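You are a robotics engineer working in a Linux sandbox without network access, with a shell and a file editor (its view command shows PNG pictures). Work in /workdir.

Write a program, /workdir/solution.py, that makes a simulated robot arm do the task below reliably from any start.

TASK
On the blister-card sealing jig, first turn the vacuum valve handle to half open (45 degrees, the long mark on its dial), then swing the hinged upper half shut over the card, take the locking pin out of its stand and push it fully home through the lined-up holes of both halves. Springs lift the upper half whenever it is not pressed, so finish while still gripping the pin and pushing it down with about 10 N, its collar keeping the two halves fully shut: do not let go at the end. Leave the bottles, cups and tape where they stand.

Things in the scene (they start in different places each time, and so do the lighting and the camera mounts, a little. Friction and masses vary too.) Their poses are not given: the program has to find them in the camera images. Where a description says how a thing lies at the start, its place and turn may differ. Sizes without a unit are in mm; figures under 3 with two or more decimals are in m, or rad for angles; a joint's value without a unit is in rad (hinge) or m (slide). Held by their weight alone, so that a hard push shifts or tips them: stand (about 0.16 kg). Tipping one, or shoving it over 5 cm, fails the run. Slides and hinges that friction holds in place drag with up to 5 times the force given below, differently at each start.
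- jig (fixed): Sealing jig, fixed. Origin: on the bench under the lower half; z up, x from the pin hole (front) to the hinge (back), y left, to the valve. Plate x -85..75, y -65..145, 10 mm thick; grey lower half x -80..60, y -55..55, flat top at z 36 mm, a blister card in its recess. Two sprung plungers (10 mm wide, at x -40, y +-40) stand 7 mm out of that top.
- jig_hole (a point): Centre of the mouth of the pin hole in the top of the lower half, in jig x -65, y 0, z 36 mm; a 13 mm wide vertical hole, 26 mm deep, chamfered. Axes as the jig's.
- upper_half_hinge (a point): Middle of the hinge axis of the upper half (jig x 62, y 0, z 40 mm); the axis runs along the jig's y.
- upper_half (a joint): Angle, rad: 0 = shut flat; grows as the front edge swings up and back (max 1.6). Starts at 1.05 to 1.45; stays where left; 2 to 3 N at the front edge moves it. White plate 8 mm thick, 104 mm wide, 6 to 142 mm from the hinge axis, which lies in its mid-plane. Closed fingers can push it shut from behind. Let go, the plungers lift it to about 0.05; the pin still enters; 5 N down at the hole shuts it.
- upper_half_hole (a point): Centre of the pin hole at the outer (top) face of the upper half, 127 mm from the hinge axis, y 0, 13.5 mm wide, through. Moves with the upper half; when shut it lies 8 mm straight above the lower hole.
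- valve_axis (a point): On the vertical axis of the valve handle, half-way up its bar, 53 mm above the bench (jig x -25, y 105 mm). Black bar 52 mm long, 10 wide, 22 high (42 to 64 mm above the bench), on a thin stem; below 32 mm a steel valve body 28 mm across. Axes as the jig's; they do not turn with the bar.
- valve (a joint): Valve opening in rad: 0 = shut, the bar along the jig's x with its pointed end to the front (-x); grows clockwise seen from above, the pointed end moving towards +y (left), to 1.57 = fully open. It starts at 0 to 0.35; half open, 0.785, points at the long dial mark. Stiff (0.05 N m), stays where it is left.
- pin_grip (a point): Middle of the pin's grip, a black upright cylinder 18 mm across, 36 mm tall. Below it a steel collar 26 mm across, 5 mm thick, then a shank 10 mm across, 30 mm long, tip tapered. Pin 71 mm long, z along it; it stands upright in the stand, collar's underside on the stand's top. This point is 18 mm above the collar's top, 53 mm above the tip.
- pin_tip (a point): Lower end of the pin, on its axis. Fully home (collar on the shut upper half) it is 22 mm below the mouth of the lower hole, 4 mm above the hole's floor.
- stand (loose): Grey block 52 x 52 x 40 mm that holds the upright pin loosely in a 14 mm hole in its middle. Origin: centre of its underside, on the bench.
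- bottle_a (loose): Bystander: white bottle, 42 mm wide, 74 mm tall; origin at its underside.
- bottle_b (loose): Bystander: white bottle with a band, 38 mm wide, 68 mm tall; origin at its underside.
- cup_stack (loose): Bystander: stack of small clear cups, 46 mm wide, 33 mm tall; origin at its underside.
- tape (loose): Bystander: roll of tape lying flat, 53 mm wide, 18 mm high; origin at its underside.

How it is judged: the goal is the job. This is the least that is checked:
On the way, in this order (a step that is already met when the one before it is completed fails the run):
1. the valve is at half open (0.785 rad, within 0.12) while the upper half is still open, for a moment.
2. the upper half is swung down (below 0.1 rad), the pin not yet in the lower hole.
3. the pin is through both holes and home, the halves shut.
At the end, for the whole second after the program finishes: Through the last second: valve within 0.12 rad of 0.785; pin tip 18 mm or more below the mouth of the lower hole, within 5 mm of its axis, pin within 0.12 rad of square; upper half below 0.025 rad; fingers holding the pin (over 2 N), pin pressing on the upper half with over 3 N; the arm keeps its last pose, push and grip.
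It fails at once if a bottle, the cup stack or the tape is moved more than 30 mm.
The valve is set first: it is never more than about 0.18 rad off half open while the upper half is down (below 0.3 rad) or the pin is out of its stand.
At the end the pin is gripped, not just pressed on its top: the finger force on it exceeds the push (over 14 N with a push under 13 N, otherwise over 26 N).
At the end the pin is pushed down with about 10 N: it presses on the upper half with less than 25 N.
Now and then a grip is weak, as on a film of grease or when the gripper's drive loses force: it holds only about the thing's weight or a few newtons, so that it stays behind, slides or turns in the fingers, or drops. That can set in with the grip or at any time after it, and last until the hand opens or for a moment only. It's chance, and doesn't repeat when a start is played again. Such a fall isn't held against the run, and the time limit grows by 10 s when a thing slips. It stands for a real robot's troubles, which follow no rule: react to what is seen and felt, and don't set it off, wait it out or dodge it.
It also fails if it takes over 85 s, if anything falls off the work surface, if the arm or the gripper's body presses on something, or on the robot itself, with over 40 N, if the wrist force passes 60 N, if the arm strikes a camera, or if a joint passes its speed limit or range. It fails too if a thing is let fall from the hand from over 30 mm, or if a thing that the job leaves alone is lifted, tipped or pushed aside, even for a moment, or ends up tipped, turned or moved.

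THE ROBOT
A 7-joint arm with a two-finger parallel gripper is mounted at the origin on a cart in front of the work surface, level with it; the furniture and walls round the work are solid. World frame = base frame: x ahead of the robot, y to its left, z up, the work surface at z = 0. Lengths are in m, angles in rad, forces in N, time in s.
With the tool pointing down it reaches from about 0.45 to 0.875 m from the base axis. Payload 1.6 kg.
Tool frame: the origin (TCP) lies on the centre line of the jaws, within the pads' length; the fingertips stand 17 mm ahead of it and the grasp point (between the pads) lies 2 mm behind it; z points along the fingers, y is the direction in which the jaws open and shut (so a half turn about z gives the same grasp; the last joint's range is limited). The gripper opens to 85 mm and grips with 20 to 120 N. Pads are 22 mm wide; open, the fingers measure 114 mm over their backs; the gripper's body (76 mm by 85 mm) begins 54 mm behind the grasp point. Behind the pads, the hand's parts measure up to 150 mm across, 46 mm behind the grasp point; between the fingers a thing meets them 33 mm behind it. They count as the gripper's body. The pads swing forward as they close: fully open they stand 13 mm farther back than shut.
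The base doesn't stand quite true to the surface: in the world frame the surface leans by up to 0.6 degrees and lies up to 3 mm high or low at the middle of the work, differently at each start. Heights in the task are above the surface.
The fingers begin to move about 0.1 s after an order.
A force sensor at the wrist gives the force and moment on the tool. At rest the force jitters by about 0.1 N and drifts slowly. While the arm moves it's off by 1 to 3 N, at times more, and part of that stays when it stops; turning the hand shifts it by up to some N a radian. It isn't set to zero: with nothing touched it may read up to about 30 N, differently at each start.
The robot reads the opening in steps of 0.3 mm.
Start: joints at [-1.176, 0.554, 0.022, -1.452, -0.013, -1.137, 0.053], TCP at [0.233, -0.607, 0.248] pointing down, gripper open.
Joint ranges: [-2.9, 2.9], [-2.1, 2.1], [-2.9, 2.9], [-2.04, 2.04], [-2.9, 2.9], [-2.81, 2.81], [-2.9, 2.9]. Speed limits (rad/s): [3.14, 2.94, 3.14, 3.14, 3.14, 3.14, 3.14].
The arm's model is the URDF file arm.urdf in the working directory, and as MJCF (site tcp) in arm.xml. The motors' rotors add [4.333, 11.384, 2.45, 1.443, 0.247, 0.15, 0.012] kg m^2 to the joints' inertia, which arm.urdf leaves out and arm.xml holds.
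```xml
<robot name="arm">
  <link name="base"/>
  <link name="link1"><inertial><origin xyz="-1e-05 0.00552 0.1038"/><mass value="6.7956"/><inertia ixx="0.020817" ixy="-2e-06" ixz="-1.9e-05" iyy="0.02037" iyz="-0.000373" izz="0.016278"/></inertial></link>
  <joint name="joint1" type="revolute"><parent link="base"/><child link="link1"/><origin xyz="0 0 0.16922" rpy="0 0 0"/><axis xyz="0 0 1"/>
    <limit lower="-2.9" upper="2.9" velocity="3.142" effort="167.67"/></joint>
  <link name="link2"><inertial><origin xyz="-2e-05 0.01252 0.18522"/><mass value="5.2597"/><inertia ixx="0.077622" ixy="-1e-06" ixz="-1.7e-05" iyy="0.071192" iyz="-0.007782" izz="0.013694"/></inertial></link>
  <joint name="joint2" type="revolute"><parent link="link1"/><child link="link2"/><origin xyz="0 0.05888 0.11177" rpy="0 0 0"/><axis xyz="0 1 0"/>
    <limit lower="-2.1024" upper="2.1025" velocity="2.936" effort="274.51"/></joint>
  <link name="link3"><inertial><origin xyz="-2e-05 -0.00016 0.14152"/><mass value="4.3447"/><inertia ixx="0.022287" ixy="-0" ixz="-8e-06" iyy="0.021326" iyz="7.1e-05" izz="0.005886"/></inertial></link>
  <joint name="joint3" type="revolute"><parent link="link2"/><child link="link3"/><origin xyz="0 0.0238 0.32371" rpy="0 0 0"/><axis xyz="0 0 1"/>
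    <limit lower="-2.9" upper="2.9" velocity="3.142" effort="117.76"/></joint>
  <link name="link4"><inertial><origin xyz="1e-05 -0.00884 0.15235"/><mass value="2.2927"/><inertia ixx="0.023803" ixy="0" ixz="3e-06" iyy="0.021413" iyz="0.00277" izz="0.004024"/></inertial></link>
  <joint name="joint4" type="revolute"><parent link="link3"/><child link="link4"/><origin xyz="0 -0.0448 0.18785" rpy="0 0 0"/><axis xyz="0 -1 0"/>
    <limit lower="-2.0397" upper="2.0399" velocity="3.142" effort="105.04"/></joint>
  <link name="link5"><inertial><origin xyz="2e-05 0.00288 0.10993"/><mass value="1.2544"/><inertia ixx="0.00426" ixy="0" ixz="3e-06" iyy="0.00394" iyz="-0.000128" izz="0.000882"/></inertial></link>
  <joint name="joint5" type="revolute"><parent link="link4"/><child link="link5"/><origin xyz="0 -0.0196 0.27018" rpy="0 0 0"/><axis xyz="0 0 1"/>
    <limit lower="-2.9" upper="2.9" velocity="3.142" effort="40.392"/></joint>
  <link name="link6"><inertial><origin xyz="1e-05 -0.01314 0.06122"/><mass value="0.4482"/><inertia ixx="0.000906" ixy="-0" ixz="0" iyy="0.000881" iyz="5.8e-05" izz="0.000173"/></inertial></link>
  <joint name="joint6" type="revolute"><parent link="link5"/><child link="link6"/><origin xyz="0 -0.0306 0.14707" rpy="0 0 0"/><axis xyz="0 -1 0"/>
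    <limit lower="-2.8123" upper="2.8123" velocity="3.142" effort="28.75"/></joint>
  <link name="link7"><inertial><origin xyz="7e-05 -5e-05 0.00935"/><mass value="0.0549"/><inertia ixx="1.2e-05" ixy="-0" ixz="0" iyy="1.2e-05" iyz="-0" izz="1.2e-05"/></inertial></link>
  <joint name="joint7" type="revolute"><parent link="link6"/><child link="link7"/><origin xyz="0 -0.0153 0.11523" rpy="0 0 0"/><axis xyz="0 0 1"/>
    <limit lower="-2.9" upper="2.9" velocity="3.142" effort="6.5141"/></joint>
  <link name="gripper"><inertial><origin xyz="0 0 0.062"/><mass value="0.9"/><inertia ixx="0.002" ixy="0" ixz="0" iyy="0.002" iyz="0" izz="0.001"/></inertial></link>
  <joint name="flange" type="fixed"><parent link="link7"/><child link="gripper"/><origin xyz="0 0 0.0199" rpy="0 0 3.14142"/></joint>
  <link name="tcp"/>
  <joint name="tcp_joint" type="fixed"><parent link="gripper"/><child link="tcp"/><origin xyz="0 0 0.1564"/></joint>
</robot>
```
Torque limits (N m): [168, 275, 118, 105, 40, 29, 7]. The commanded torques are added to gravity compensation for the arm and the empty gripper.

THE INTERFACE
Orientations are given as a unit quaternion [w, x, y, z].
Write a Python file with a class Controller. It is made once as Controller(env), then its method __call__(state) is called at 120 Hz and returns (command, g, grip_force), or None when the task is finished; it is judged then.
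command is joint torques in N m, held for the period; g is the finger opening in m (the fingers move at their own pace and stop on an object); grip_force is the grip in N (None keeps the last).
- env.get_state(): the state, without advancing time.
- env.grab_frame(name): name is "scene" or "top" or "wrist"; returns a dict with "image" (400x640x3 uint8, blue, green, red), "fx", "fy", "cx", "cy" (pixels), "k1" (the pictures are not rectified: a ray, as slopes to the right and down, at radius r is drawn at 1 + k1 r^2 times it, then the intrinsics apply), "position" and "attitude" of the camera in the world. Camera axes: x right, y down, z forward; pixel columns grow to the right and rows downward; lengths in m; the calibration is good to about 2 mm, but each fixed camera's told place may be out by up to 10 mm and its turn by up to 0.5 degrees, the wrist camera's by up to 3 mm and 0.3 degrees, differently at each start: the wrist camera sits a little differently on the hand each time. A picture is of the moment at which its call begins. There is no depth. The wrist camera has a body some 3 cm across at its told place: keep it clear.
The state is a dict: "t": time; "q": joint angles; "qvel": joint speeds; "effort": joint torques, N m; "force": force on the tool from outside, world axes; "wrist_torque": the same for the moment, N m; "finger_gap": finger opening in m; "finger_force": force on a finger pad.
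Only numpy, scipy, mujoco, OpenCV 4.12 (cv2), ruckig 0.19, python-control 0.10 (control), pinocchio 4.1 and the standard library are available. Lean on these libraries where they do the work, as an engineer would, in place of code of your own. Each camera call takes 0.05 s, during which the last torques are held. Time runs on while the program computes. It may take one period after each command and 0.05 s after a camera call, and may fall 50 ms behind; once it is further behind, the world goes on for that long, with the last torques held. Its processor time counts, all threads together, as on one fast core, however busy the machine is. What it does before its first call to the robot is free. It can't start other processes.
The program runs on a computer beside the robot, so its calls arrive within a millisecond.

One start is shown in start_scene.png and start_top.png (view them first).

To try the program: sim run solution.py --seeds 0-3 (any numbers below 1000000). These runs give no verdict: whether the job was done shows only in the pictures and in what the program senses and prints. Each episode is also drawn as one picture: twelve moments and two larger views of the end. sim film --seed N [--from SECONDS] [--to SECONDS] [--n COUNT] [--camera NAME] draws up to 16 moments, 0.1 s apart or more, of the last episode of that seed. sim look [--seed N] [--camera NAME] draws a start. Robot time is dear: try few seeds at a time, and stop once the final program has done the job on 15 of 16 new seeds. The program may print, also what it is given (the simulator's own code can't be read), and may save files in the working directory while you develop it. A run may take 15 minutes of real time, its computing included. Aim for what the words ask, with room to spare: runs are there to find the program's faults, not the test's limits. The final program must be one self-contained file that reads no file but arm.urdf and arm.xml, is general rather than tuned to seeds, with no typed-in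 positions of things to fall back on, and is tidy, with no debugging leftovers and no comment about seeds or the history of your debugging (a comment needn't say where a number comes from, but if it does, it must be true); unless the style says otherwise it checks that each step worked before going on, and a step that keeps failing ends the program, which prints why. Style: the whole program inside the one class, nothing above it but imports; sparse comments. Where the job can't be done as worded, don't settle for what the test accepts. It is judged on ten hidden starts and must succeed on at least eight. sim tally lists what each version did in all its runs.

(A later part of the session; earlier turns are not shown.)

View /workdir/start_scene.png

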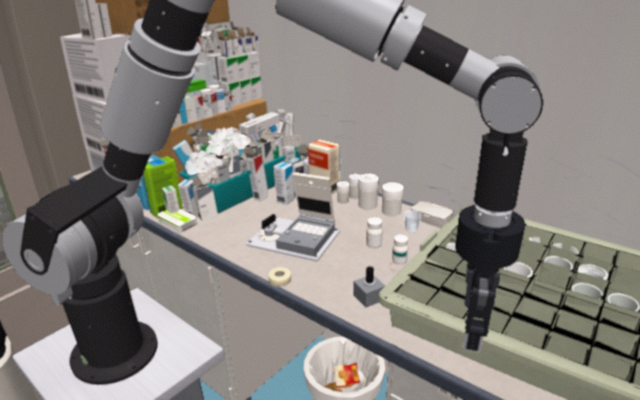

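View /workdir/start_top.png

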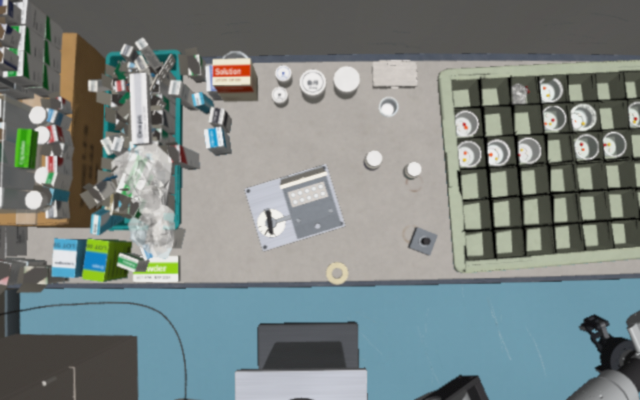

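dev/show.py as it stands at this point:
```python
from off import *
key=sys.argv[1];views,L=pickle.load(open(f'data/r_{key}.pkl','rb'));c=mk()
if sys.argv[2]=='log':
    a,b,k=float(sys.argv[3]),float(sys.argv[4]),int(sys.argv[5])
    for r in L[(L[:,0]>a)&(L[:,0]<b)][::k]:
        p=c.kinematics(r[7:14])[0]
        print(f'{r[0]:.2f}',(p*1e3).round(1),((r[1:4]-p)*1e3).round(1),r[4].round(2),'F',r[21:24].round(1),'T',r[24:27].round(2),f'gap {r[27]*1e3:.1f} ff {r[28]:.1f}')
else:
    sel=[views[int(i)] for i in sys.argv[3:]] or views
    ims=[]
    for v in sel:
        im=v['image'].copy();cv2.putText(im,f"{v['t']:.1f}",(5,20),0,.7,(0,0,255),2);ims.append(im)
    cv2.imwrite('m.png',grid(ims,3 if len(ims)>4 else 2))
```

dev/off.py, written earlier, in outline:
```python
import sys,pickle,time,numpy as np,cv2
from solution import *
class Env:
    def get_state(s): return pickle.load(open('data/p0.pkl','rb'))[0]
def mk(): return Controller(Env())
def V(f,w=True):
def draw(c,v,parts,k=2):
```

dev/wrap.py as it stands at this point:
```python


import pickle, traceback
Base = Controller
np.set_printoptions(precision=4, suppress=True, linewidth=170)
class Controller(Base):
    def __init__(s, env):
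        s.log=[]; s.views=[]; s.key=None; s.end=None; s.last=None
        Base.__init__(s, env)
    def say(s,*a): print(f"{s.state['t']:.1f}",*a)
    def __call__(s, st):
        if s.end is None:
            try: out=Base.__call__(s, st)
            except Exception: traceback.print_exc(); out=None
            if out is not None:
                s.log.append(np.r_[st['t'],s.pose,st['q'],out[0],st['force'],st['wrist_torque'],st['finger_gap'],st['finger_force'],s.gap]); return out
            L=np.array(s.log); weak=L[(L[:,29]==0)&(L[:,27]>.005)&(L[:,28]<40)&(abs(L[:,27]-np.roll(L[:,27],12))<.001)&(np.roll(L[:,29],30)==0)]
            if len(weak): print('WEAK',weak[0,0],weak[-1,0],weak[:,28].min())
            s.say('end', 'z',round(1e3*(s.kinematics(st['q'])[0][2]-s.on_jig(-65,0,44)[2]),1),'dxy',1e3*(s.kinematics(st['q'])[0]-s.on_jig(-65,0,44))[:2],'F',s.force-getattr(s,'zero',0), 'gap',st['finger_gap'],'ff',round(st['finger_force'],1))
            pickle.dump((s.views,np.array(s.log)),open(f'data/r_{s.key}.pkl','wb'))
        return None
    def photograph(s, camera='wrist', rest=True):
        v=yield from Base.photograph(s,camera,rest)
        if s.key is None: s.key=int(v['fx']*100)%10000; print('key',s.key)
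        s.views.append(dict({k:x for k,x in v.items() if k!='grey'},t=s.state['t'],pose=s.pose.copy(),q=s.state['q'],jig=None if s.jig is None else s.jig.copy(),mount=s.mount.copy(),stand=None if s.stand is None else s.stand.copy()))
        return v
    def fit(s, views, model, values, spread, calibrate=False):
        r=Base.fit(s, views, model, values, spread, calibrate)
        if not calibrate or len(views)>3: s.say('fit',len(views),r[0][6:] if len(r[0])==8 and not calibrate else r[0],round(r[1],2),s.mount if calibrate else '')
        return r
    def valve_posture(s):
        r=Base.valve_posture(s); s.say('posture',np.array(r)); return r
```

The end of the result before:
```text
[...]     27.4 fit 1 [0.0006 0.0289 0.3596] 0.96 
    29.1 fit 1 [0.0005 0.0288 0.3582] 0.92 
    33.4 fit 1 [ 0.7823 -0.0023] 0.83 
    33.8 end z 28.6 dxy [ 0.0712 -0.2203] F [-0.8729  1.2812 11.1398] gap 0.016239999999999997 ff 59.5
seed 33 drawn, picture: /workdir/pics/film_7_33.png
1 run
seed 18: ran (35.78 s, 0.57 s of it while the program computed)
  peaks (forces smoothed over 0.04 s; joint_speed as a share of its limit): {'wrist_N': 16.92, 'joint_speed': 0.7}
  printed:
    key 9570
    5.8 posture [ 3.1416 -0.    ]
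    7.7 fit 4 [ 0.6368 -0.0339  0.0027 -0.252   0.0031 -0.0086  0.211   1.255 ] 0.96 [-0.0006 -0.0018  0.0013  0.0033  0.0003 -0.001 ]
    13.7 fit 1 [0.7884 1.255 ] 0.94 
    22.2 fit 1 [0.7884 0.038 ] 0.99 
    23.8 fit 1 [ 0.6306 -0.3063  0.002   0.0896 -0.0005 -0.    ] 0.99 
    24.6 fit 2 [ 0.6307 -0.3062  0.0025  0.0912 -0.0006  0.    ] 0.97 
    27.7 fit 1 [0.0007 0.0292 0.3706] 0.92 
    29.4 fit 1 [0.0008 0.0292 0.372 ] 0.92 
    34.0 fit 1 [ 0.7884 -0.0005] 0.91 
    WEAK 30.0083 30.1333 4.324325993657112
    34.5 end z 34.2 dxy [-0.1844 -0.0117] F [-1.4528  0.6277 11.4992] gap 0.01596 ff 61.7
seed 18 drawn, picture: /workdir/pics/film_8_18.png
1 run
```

```bash
cd /workdir; python dev/show.py 9570 log 29.7 31 4; python dev/show.py 9570 log 31 35 24; python dev/show.py 9570 im; sed -i "s/int(v\['fx'\]\*100)%10000/str(int(abs(v['position'][0])*1e6)%10000)+'_'+str(np.random.default_rng().integers(100))/" dev/wrap.py
```

View /workdir/m.png

View /workdir/pics/film_6_28.png

```text
29.71 [573.5 -17.8 120.3] [ 0.   0.  -0.1] -0.03 F [-5.2 -9.8  0.5] T [ 0.08 -0.27  0.35] gap 16.2 ff 58.5
29.74 [573.4 -17.8 120.3] [ 0.   0.  -0.1] -0.03 F [-5.2 -9.8  0.4] T [ 0.08 -0.27  0.34] gap 16.2 ff 58.5
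29.77 [573.4 -17.8 120.3] [ 0.1  0.  -0.1] -0.03 F [-5.3 -9.9  0.4] T [ 0.08 -0.28  0.34] gap 16.2 ff 58.5
29.81 [573.5 -17.8 120.2] [ 0.   0.  -0.1] -0.03 F [-5.4 -9.9  0.6] T [ 0.07 -0.27  0.34] gap 16.2 ff 58.5
29.84 [573.5 -17.8 120.1] [ 0.   0.  -0.1] -0.03 F [-5.4 -9.9  0.5] T [ 0.07 -0.26  0.35] gap 16.2 ff 58.5
29.88 [573.5 -17.8 119.9] [-0.  0. -0.] -0.03 F [-5.3 -9.9  0.6] T [ 0.08 -0.26  0.35] gap 16.2 ff 58.5
29.91 [573.5 -17.8 119.6] [-0.1 -0.  -0. ] -0.03 F [-5.5 -9.9  0.6] T [ 0.09 -0.27  0.34] gap 16.2 ff 58.5
29.94 [573.6 -17.7 119.1] [-0.1 -0.  -0. ] -0.03 F [ -5.2 -10.    0.5] T [ 0.08 -0.26  0.35] gap 16.2 ff 58.4
29.98 [573.6 -17.7 118.6] [-0.1 -0.1 -0. ] -0.03 F [ -4.9 -10.    0.4] T [ 0.08 -0.28  0.33] gap 16.2 ff 58.4
30.01 [573.6 -17.7 117.9] [-0.1 -0.1 -0. ] -0.03 F [-4.6 -9.8  0.6] T [ 0.07 -0.28  0.35] gap 17.1 ff 30.3
30.04 [573.5 -17.7 117.1] [-0.  -0.1 -0.1] -0.03 F [ -4.8 -10.2   0.1] T [ 0.09 -0.28  0.35] gap 17.6 ff 9.4
30.07 [573.5 -17.7 116.2] [-0.  -0.  -0.1] -0.03 F [ -5.1 -10.3   0.7] T [ 0.1  -0.25  0.35] gap 17.6 ff 5.1
30.11 [573.5 -17.7 115.1] [-0.  -0.  -0.2] -0.03 F [ -5.2 -10.2   0.5] T [ 0.08 -0.26  0.34] gap 17.6 ff 4.6
30.14 [573.5 -17.8 113.9] [ 0.  -0.  -0.2] -0.03 F [ -5.2 -10.    0.1] T [ 0.09 -0.27  0.34] gap 16.0 ff 62.9
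30.18 [573.5 -17.7 112.6] [ 0.  -0.  -0.2] -0.03 F [ -5.1 -10.    0.1] T [ 0.08 -0.26  0.34] gap 16.0 ff 60.5
30.21 [573.5 -17.7 111.2] [ 0.  -0.  -0.3] -0.03 F [ -5.2 -10.1   0.7] T [ 0.09 -0.26  0.35] gap 16.0 ff 60.5
30.24 [573.5 -17.8 109.7] [ 0.  -0.  -0.3] -0.03 F [-4.5 -9.8  0.6] T [ 0.09 -0.27  0.36] gap 16.0 ff 60.5
30.27 [573.5 -17.8 108.2] [ 0.  -0.  -0.3] -0.03 F [-4.9 -9.7  0.3] T [ 0.09 -0.28  0.35] gap 16.0 ff 60.5
30.31 [573.5 -17.8 106.6] [ 0.  -0.  -0.4] -0.03 F [-5.4 -9.9  0.2] T [ 0.08 -0.26  0.35] gap 16.0 ff 60.5
30.34 [573.5 -17.8 104.9] [ 0.  -0.  -0.4] -0.03 F [-5.2 -9.8  0.5] T [ 0.09 -0.28  0.35] gap 16.0 ff 60.5
30.38 [573.5 -17.8 103.3] [ 0.  -0.  -0.4] -0.03 F [-5.6 -9.6  0.8] T [ 0.08 -0.28  0.35] gap 16.0 ff 60.5
30.41 [573.5 -17.8 101.6] [ 0.  -0.  -0.4] -0.03 F [-5.6 -9.9  0.4] T [ 0.08 -0.27  0.35] gap 16.0 ff 60.5
30.44 [573.5 -17.8 100. ] [-0.  -0.  -0.4] -0.03 F [ -5.4 -10.1   0.4] T [ 0.07 -0.29  0.34] gap 16.0 ff 60.5
30.48 [573.5 -17.8  98.4] [-0.   0.  -0.4] -0.03 F [ -5.6 -10.    0.3] T [ 0.07 -0.27  0.35] gap 16.0 ff 60.5
30.51 [573.5 -17.8  96.8] [-0.   0.  -0.4] -0.03 F [ -5.5 -10.5  -0.1] T [ 0.08 -0.28  0.35] gap 16.0 ff 60.5
30.54 [573.5 -17.8  95.4] [-0.   0.  -0.4] -0.03 F [ -5.7 -10.2   0.3] T [ 0.08 -0.29  0.35] gap 16.0 ff 60.5
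30.57 [573.5 -17.8  94. ] [-0.   0.  -0.3] -0.03 F [ -5.5 -10.4   0.3] T [ 0.09 -0.28  0.36] gap 16.0 ff 60.5
30.61 [573.5 -17.8  92.8] [-0.   0.  -0.3] -0.03 F [ -5.3 -10.1   0.4] T [ 0.09 -0.27  0.34] gap 16.0 ff 60.5
30.64 [573.5 -17.8  91.7] [-0.  -0.  -0.3] -0.03 F [-5.3 -9.9  0.1] T [ 0.08 -0.28  0.33] gap 16.0 ff 60.5
30.68 [573.5 -17.8  90.7] [-0.   0.  -0.3] -0.03 F [-5.3 -9.7  0.4] T [ 0.08 -0.27  0.35] gap 16.0 ff 60.5
30.71 [573.5 -17.8  89.8] [-0.1  0.  -0.2] -0.03 F [-5.3 -9.8  0.4] T [ 0.09 -0.27  0.35] gap 16.0 ff 60.5
30.74 [573.5 -17.8  89.1] [-0.   0.  -0.2] -0.03 F [-5.3 -9.4  0.4] T [ 0.08 -0.27  0.35] gap 16.0 ff 60.5
30.77 [573.5 -17.8  88.5] [-0.   0.  -0.2] -0.03 F [-5.3 -9.7  0.3] T [ 0.09 -0.28  0.35] gap 16.0 ff 60.5
30.81 [573.5 -17.8  88. ] [-0.   0.  -0.2] -0.03 F [-5.6 -9.8  0.7] T [ 0.09 -0.27  0.35] gap 16.0 ff 60.5
30.84 [573.5 -17.8  87.7] [-0.   0.  -0.2] -0.03 F [ -5.4 -10.2   0.5] T [ 0.1  -0.28  0.36] gap 16.0 ff 60.5
30.88 [573.5 -17.8  87.5] [ 0.   0.1 -0.2] -0.03 F [ -5.3 -10.2   0.7] T [ 0.1  -0.26  0.35] gap 16.0 ff 60.5
30.91 [573.5 -17.8  87.4] [ 0.   0.1 -0.2] -0.03 F [ -5.4 -10.2   0.8] T [ 0.08 -0.27  0.36] gap 16.0 ff 60.5
30.94 [573.4 -17.9  87.4] [ 0.1  0.1 -0.2] -0.03 F [ -5.2 -10.1   0.5] T [ 0.1  -0.28  0.35] gap 16.0 ff 60.5
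30.98 [573.4 -17.9  87.4] [ 0.1  0.1 -0.2] -0.03 F [ -5.4 -10.1   0.5] T [ 0.08 -0.27  0.36] gap 16.0 ff 60.5
31.01 [573.5 -17.8  87.1] [-0.   0.  -0.2] -0.03 F [ -5.2 -10.2   1.3] T [ 0.09 -0.3   0.37] gap 16.0 ff 60.5
31.21 [573.5 -17.8  85.5] [-0.  -0.  -0.2] -0.03 F [ -4.1 -10.1   6.4] T [ 0.16 -0.14  0.34] gap 16.0 ff 61.3
31.41 [573.4 -17.8  84.8] [ 0.1  0.  -0.3] -0.03 F [ -4.9 -10.4   6.4] T [0.08 0.06 0.37] gap 16.0 ff 61.3
31.61 [573.4 -17.8  84. ] [ 0.1 -0.  -0.1] -0.03 F [ -4.8 -10.3   6.8] T [0.06 0.12 0.37] gap 16.0 ff 61.3
31.81 [573.4 -17.8  83.3] [ 0.1 -0.  -0.1] -0.03 F [ -5.5 -10.4   6.9] T [0.09 0.17 0.36] gap 16.0 ff 61.3
32.01 [573.4 -17.8  82.7] [ 0.1 -0.  -0.1] -0.03 F [ -5.9 -10.3   7.2] T [0.09 0.24 0.37] gap 16.0 ff 61.3
32.21 [573.4 -17.8  82.1] [ 0.1 -0.  -0.1] -0.03 F [-5.8 -9.9  7.6] T [0.11 0.31 0.37] gap 16.0 ff 61.4
32.41 [573.3 -17.8  81.6] [ 0.2 -0.  -0.1] -0.03 F [-6.6 -9.9  7.7] T [0.13 0.39 0.36] gap 16.0 ff 61.4
32.61 [573.3 -17.8  81.2] [ 0.2 -0.  -0.1] -0.03 F [-7.2 -9.8  8. ] T [0.15 0.51 0.37] gap 16.0 ff 61.5
32.81 [573.3 -17.8  80.8] [ 0.  -0.  -0.1] -0.03 F [-6.9 -9.4  8.5] T [0.18 0.46 0.34] gap 16.0 ff 61.5
33.01 [573.4 -17.8  80.6] [-0.  -0.  -0.1] -0.03 F [-6.9 -9.8  9.4] T [0.11 0.52 0.36] gap 16.0 ff 61.6
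33.21 [573.3 -17.8  80.4] [-0.   0.  -0.2] -0.03 F [-6.6 -9.2 15.1] T [0.22 0.78 0.3 ] gap 16.0 ff 62.2
33.41 [573.3 -17.8  80.3] [ 0.   0.  -0.3] -0.03 F [-6.4 -8.9 18. ] T [0.29 0.89 0.28] gap 16.0 ff 62.4
33.61 [573.3 -17.8  80.4] [-0.   0.   0.4] -0.03 F [-6.7 -9.4 13.2] T [0.2  0.67 0.32] gap 16.0 ff 62.2
33.81 [573.3 -17.8  80.4] [-0.   0.   0.4] -0.03 F [-6.6 -9.4  9. ] T [0.2  0.44 0.3 ] gap 16.0 ff 61.8
34.01 [573.3 -17.8  80.5] [-0.  -0.   0.2] -0.03 F [-6.8 -9.6  7.2] T [0.14 0.36 0.34] gap 16.0 ff 61.5
34.26 [573.3 -17.8  80.5] [-0.1  0.  -0.2] -0.03 F [-6.9 -9.6  8.2] T [0.16 0.42 0.34] gap 16.0 ff 61.5
34.46 [573.3 -17.8  80.4] [-0.   0.  -0.1] -0.03 F [-6.6 -9.1 11.9] T [0.25 0.61 0.31] gap 16.0 ff 61.7
```

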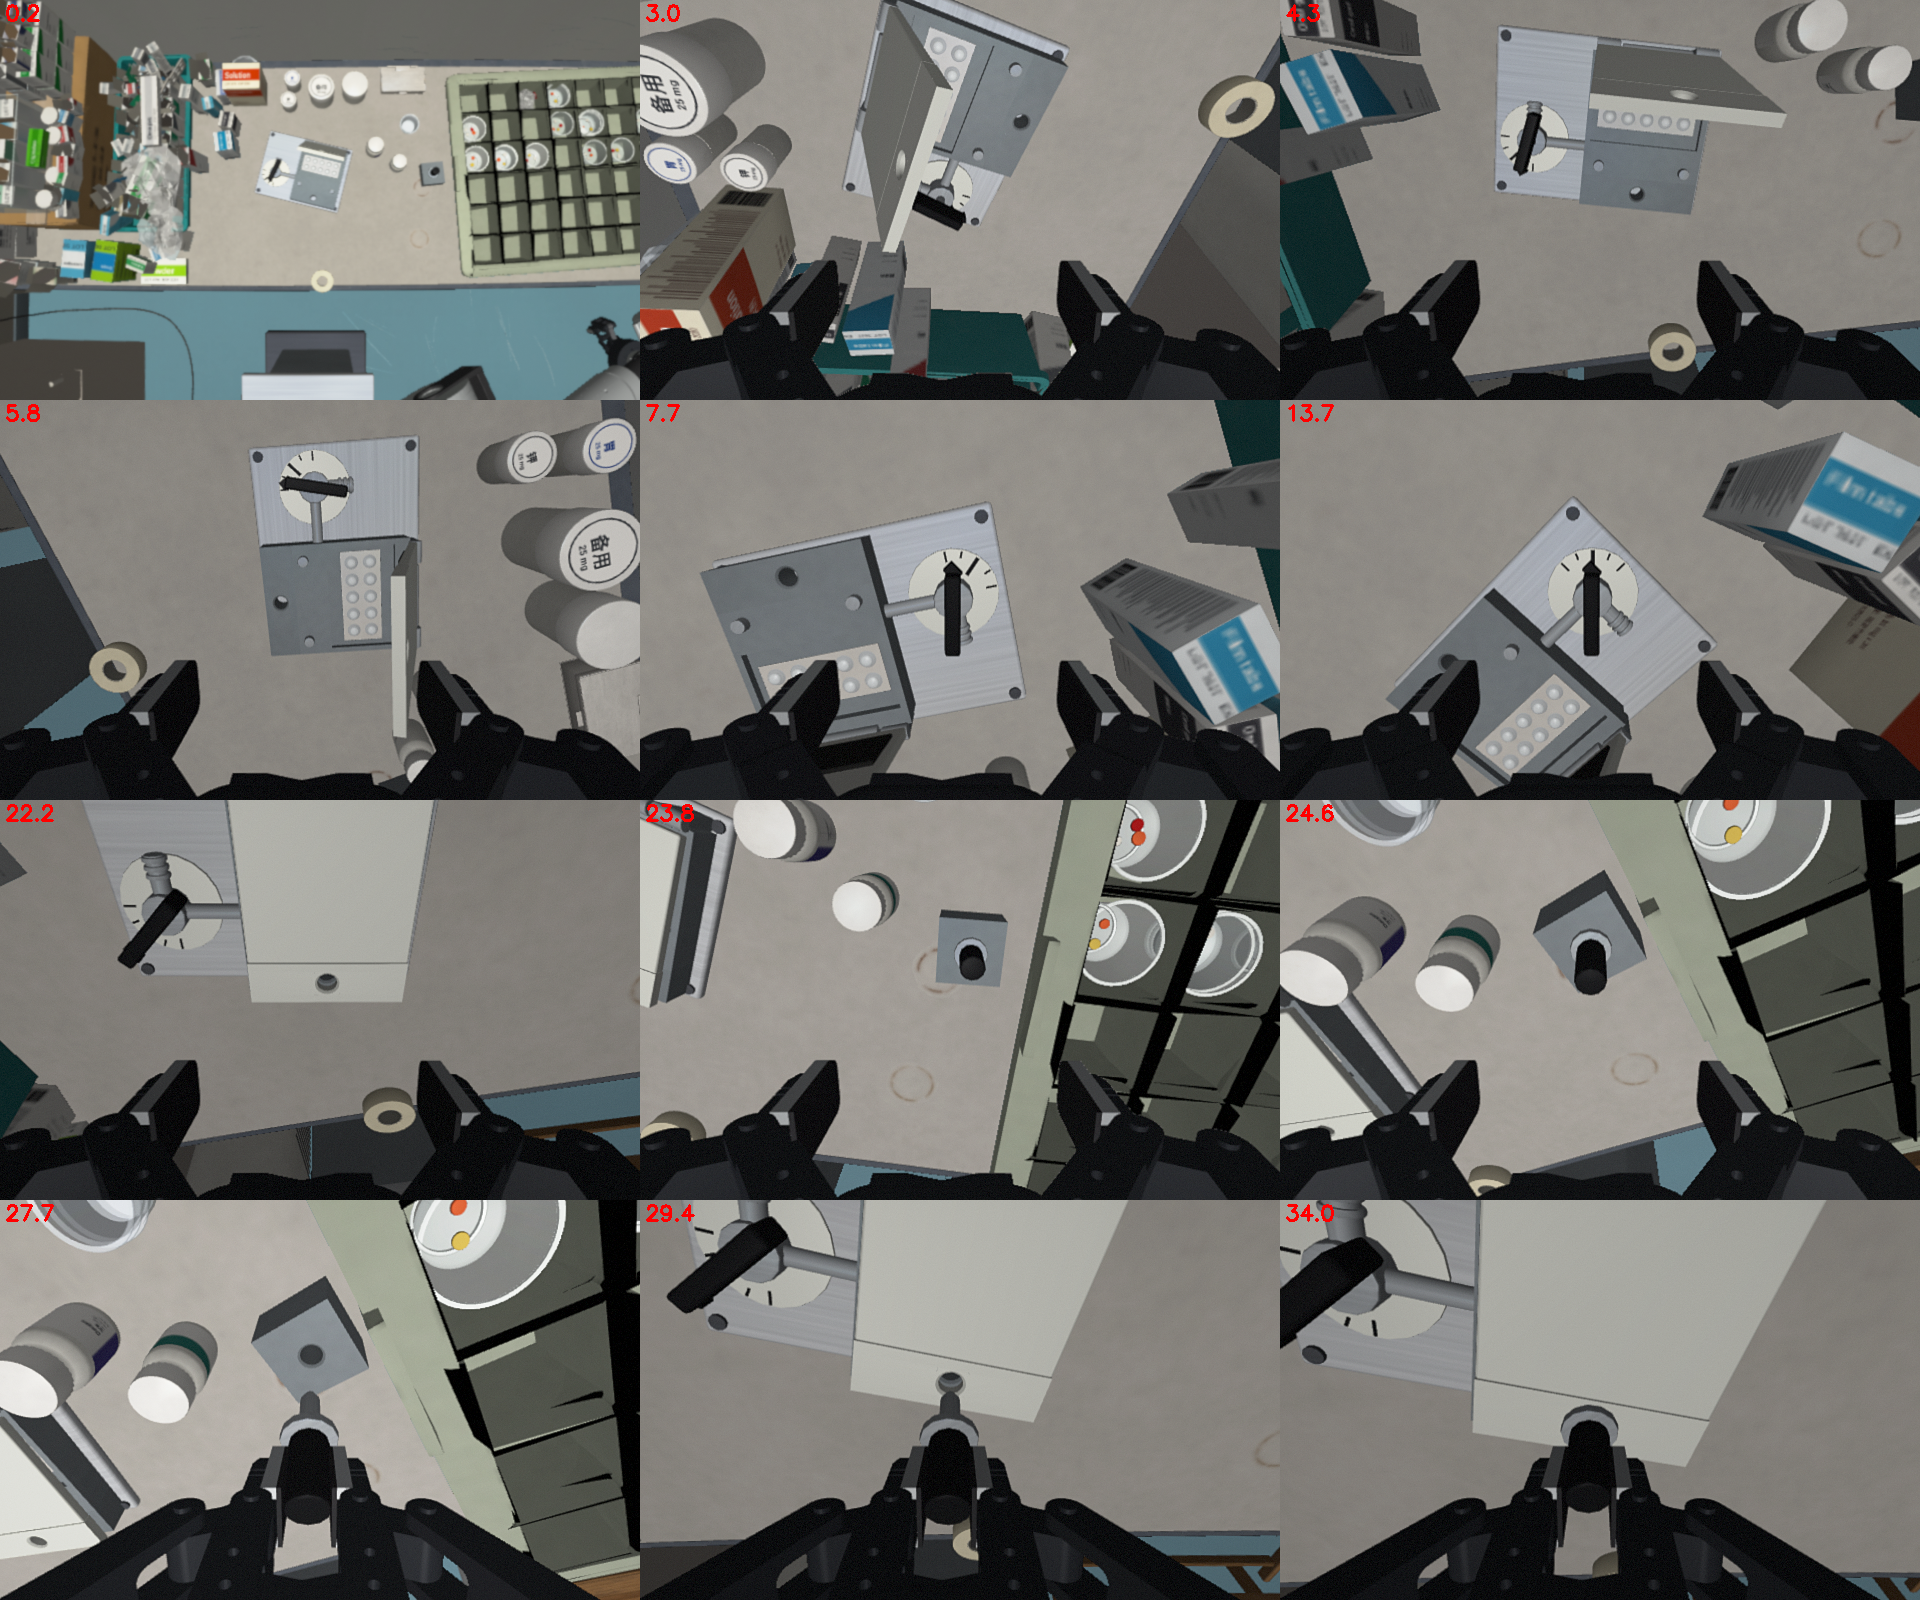

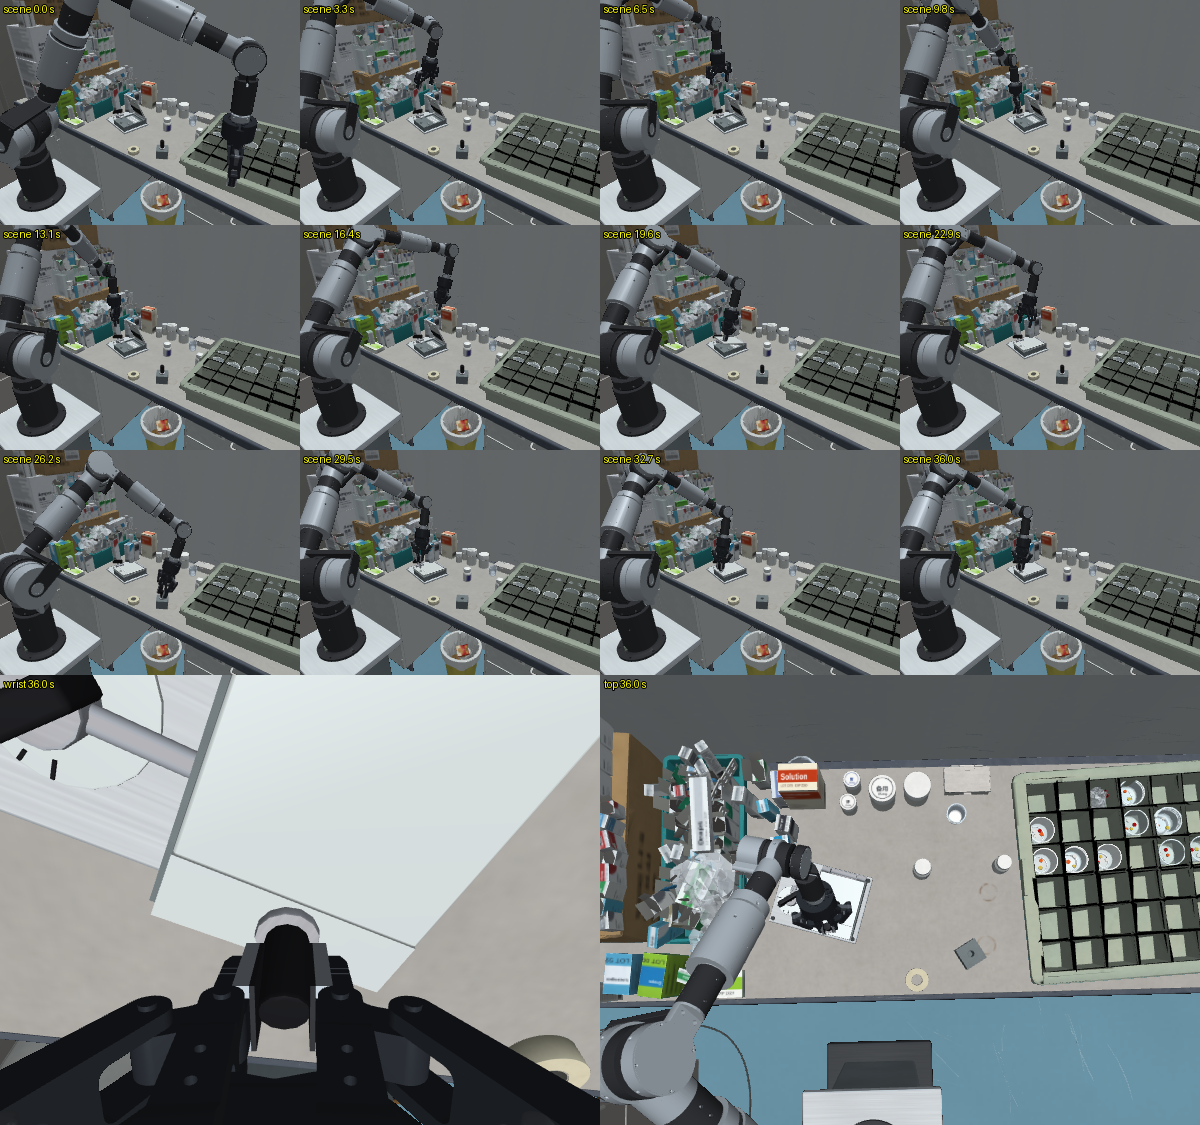

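```bash
cd /workdir; cat > dev/off4.py <<'E'
from off import *
c=mk();f=pickle.load(open('data/p0.pkl','rb'))[1]['top'];ims=[]
x,y=np.mgrid[.3:.9:.002,-.45:.45:.002]
for k in range(1,41):
    v=V(dict(f,image=cv2.imread(f'data/top/{k}.png')),False)
    plan=c.sample(v['image'],c.project(v,np.dstack([x,y,x*0+.03])))
    lab=cv2.cvtColor(cv2.GaussianBlur(plan,(0,0),1),cv2.COLOR_BGR2LAB).astype(float)
    d=lab-np.median(lab[40:200,80:300],axis=(0,1))
    tall=(d[...,0]>22)|((d[...,1]<-4)&(d[...,2]>2))
    tape=(d[...,2]>9)&(d[...,1]>-5)
    o=plan.copy();o[tall]=(0,0,255);o[tape]=(0,255,255)
    ims.append(o[::-1,::-1])
cv2.imwrite('m.png',grid(ims[:20],4))
E
python dev/off4.py
```

View /workdir/m.png

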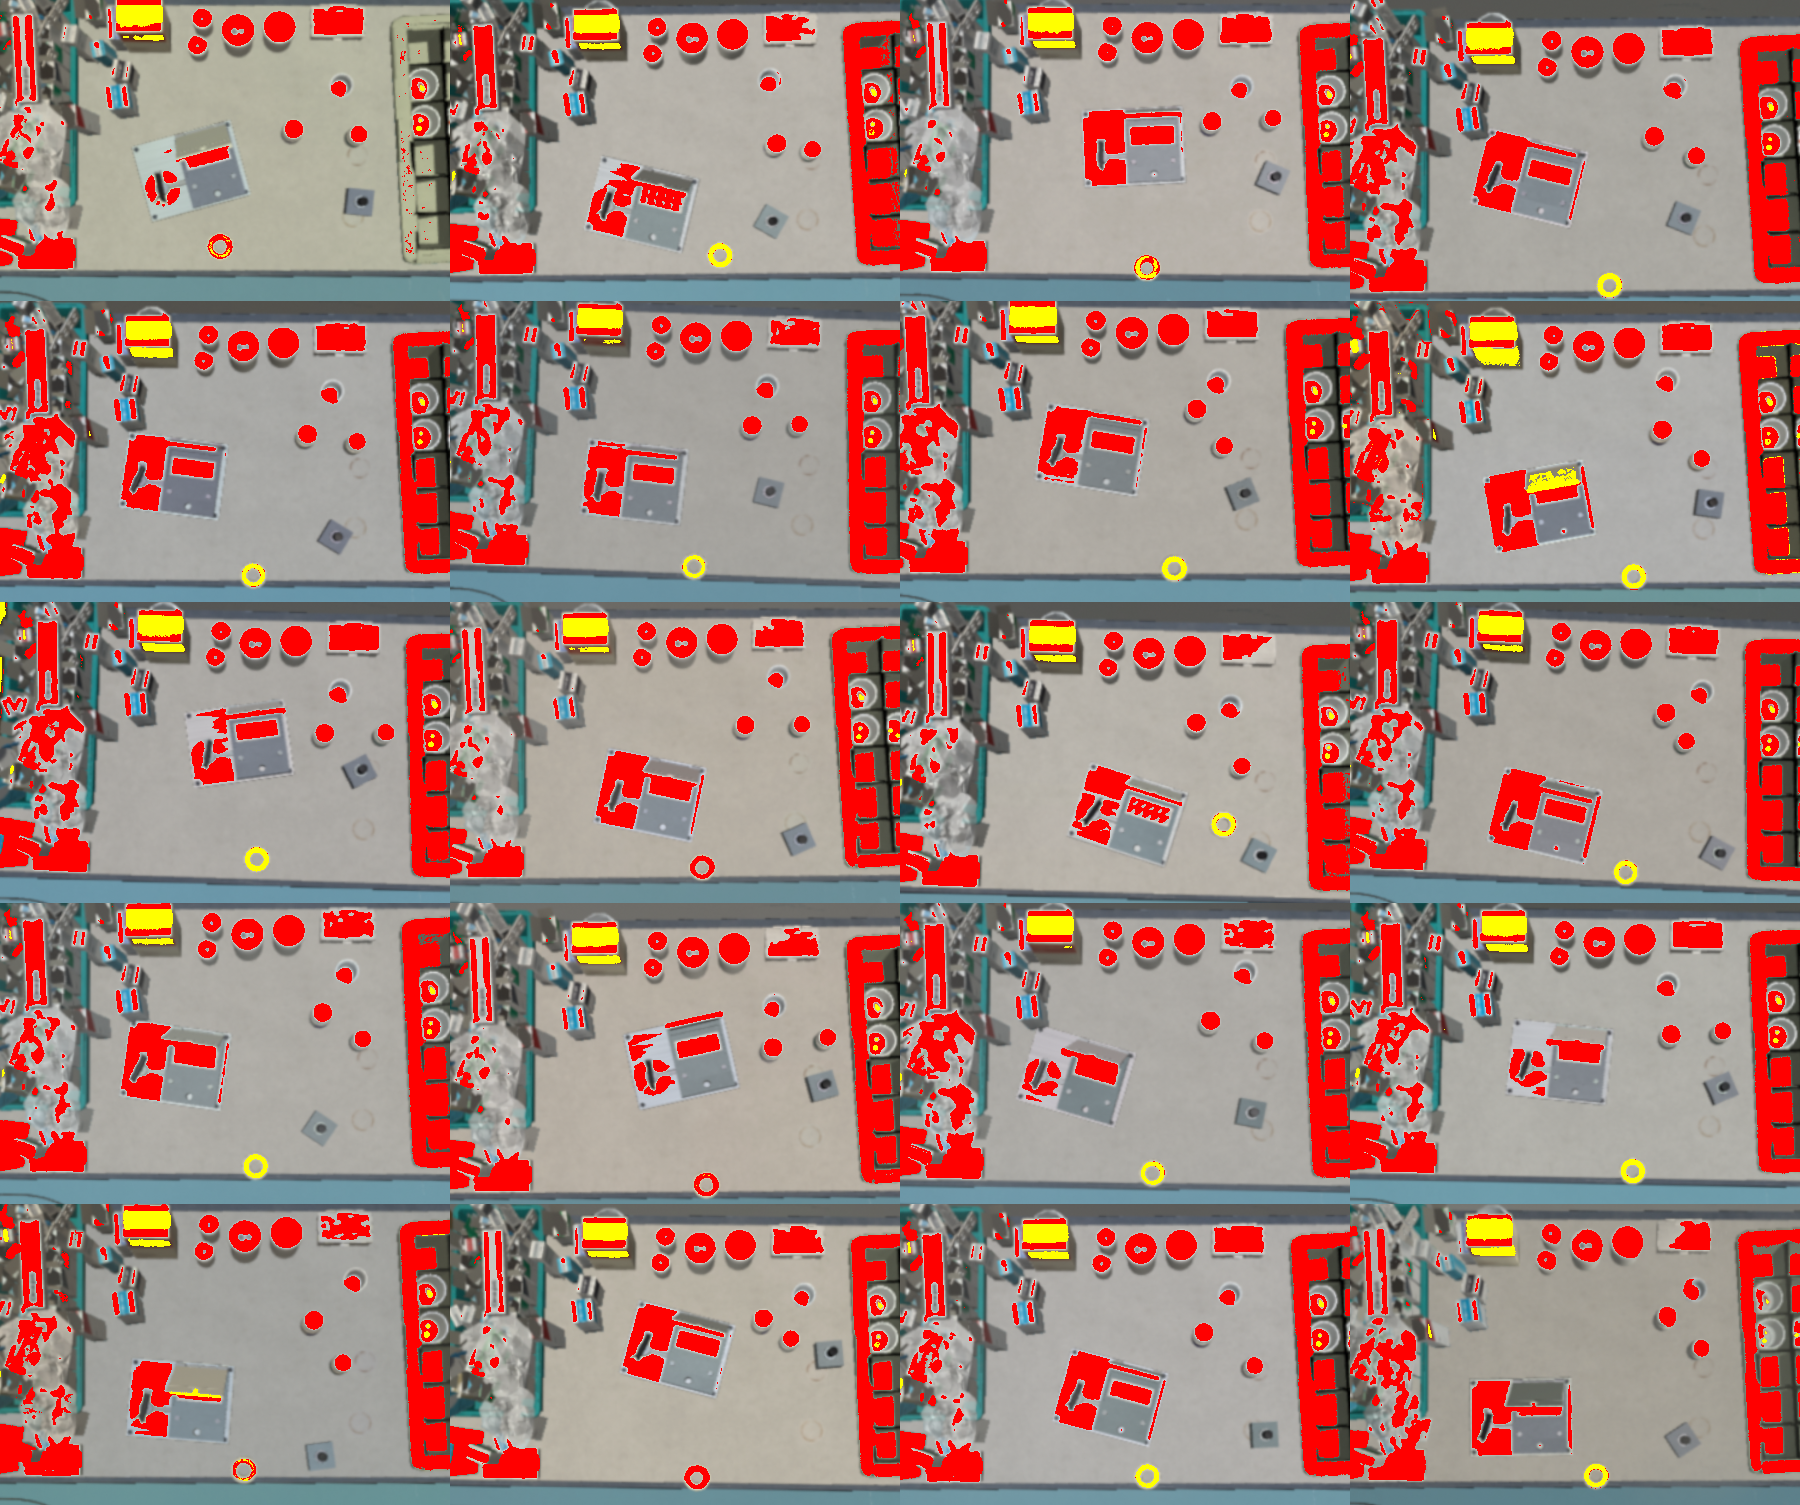

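```bash
cd /workdir; cat > dev/off4.py <<'E'
from off import *
c=mk();f=pickle.load(open('data/p0.pkl','rb'))[1]['top'];ims=[]
x,y=np.mgrid[.3:.9:.002,-.45:.45:.002]
disc=lambda n:cv2.getStructuringElement(cv2.MORPH_ELLIPSE,(n,n))
for k in range(1,41):
    v=V(dict(f,image=cv2.imread(f'data/top/{k}.png')),False)
    plan=c.sample(v['image'],c.project(v,np.dstack([x,y,x*0+.03])))
    smooth=1-cv2.dilate(cv2.Canny(cv2.GaussianBlur(plan,(0,0),1),25,45),disc(3))//255
    _,lab,stats,_=cv2.connectedComponentsWithStats(cv2.morphologyEx(smooth,cv2.MORPH_OPEN,disc(5)),connectivity=4)
    bench=lab==1+stats[1:,4].argmax()
    col=np.median(plan[bench],axis=0)
    bench|=(lab>0)&(np.abs(plan-col).max(2)<9)
    things=np.uint8(~bench)
    things[:int(np.median(bench.argmax(0)))+5]=0
    low=cv2.morphologyEx(things,cv2.MORPH_OPEN,disc(7))>0
    tall=cv2.morphologyEx(things,cv2.MORPH_OPEN,disc(17))>0
    o=plan.copy();o[low]=o[low]//2+np.uint8([0,127,127]);o[tall]=plan[tall]//2+np.uint8([0,0,127])
    ims.append(o[::-1,::-1])
cv2.imwrite('m.png',grid(ims[:25],5))
E
python dev/off4.py
```

View /workdir/m.png

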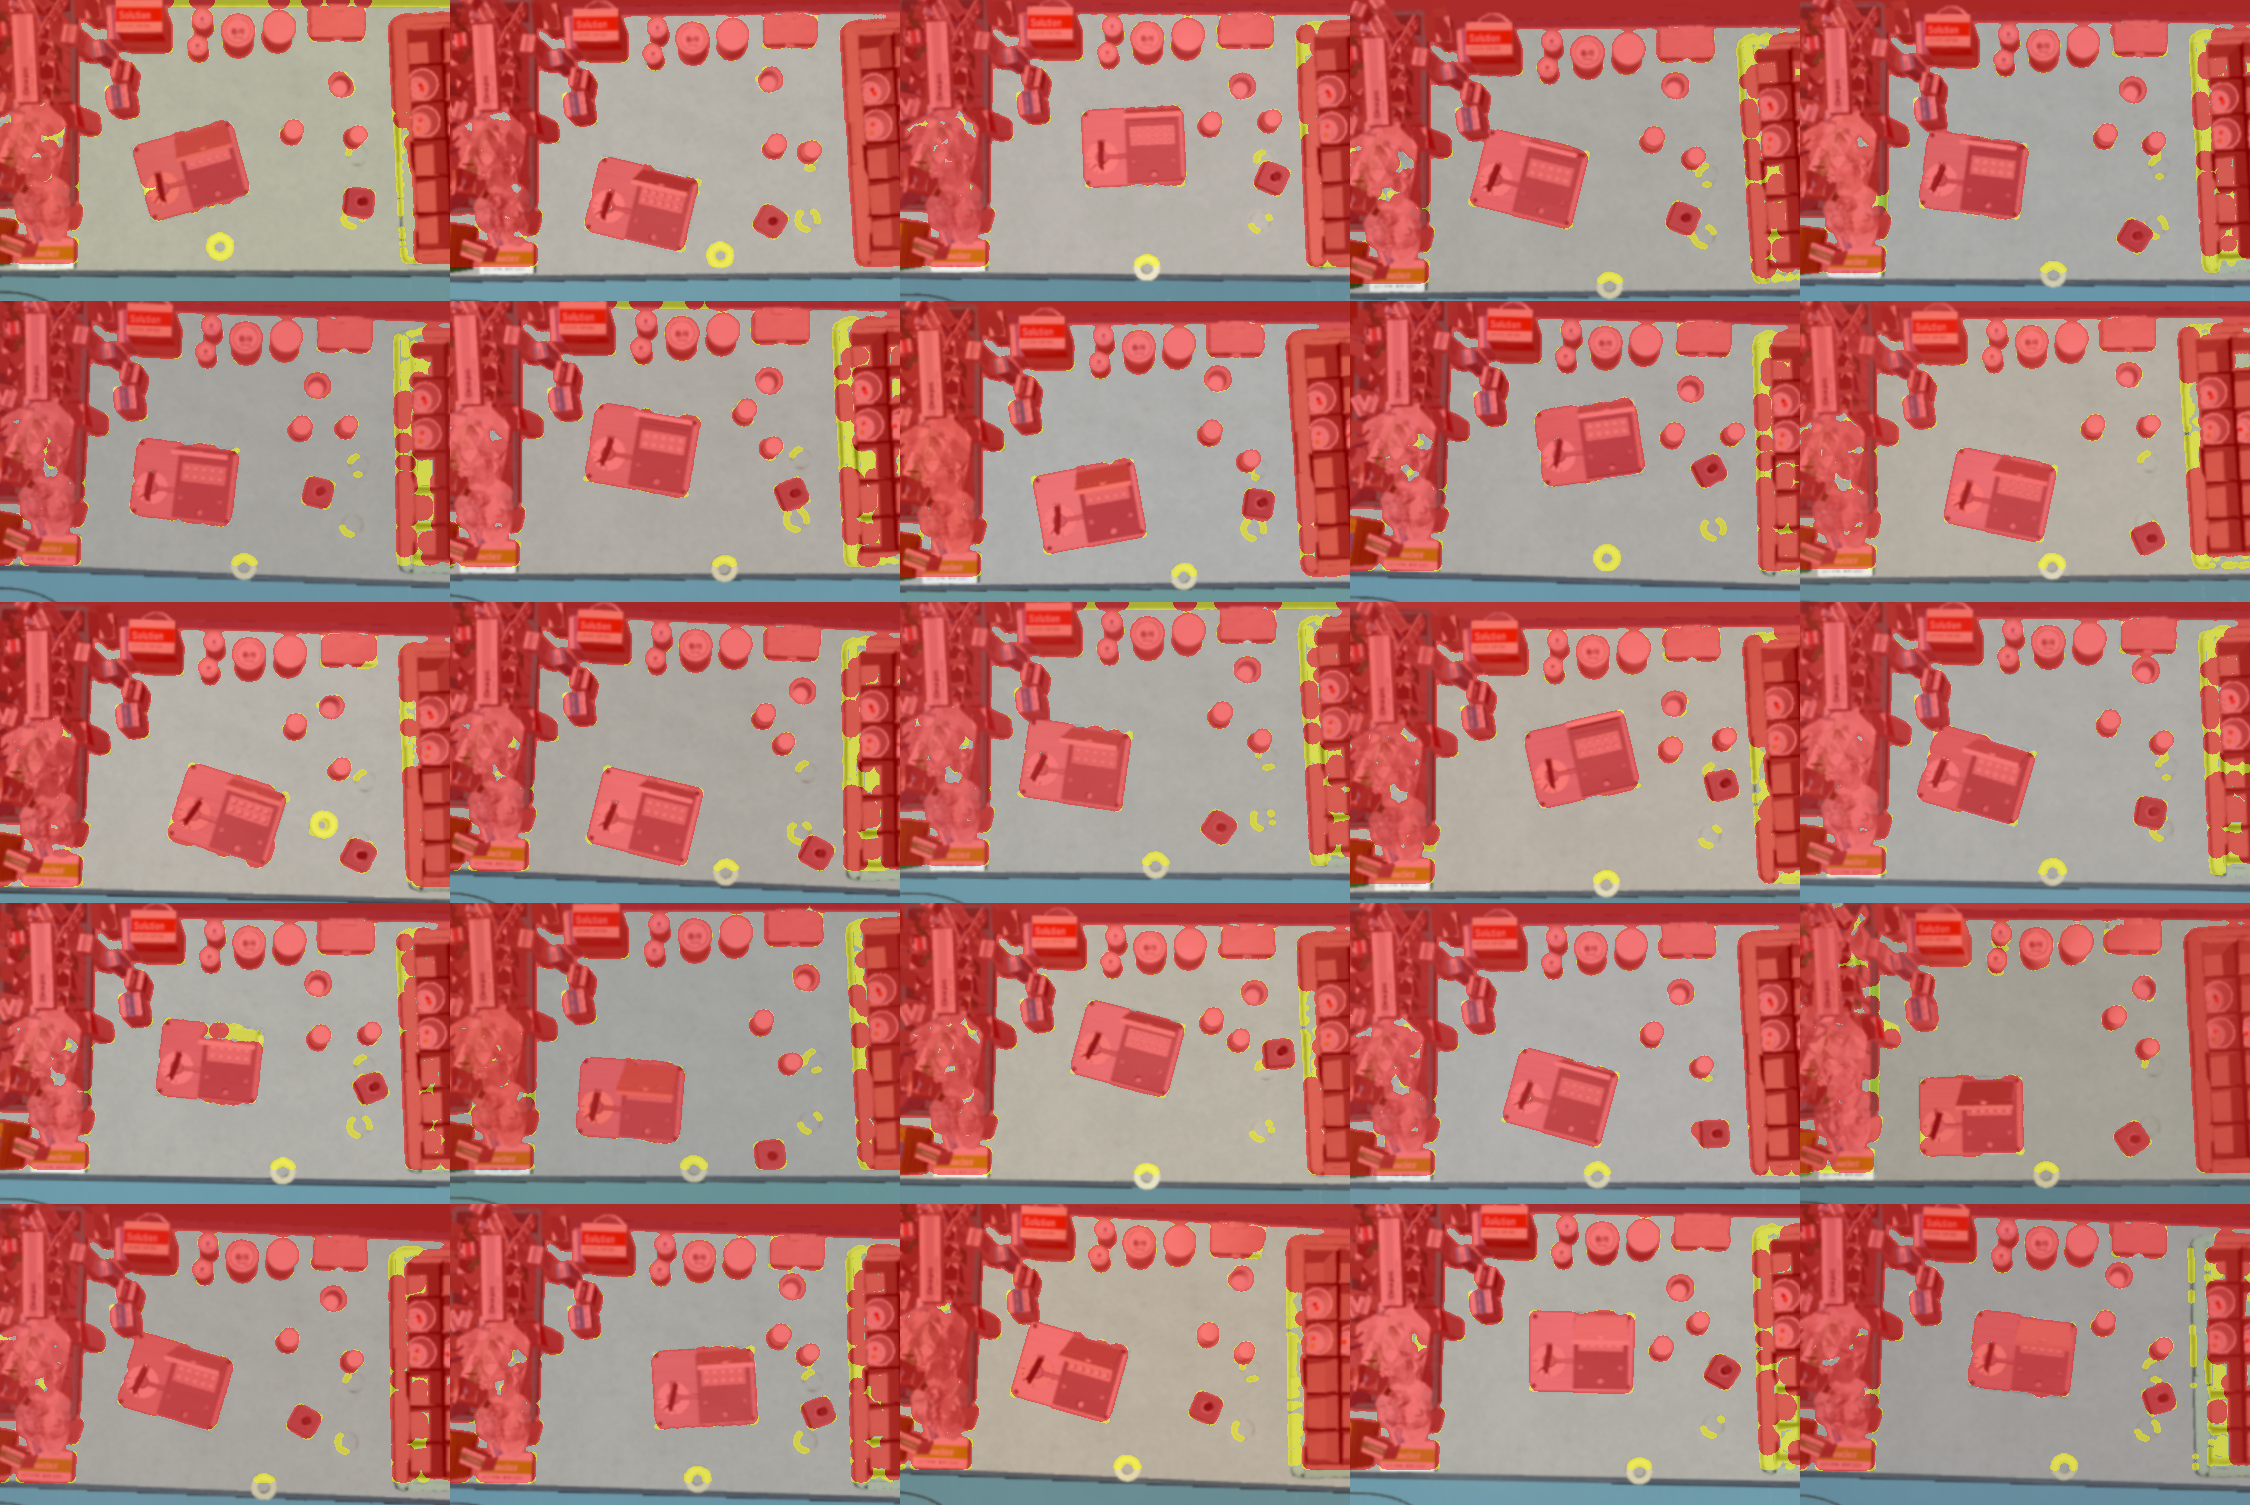

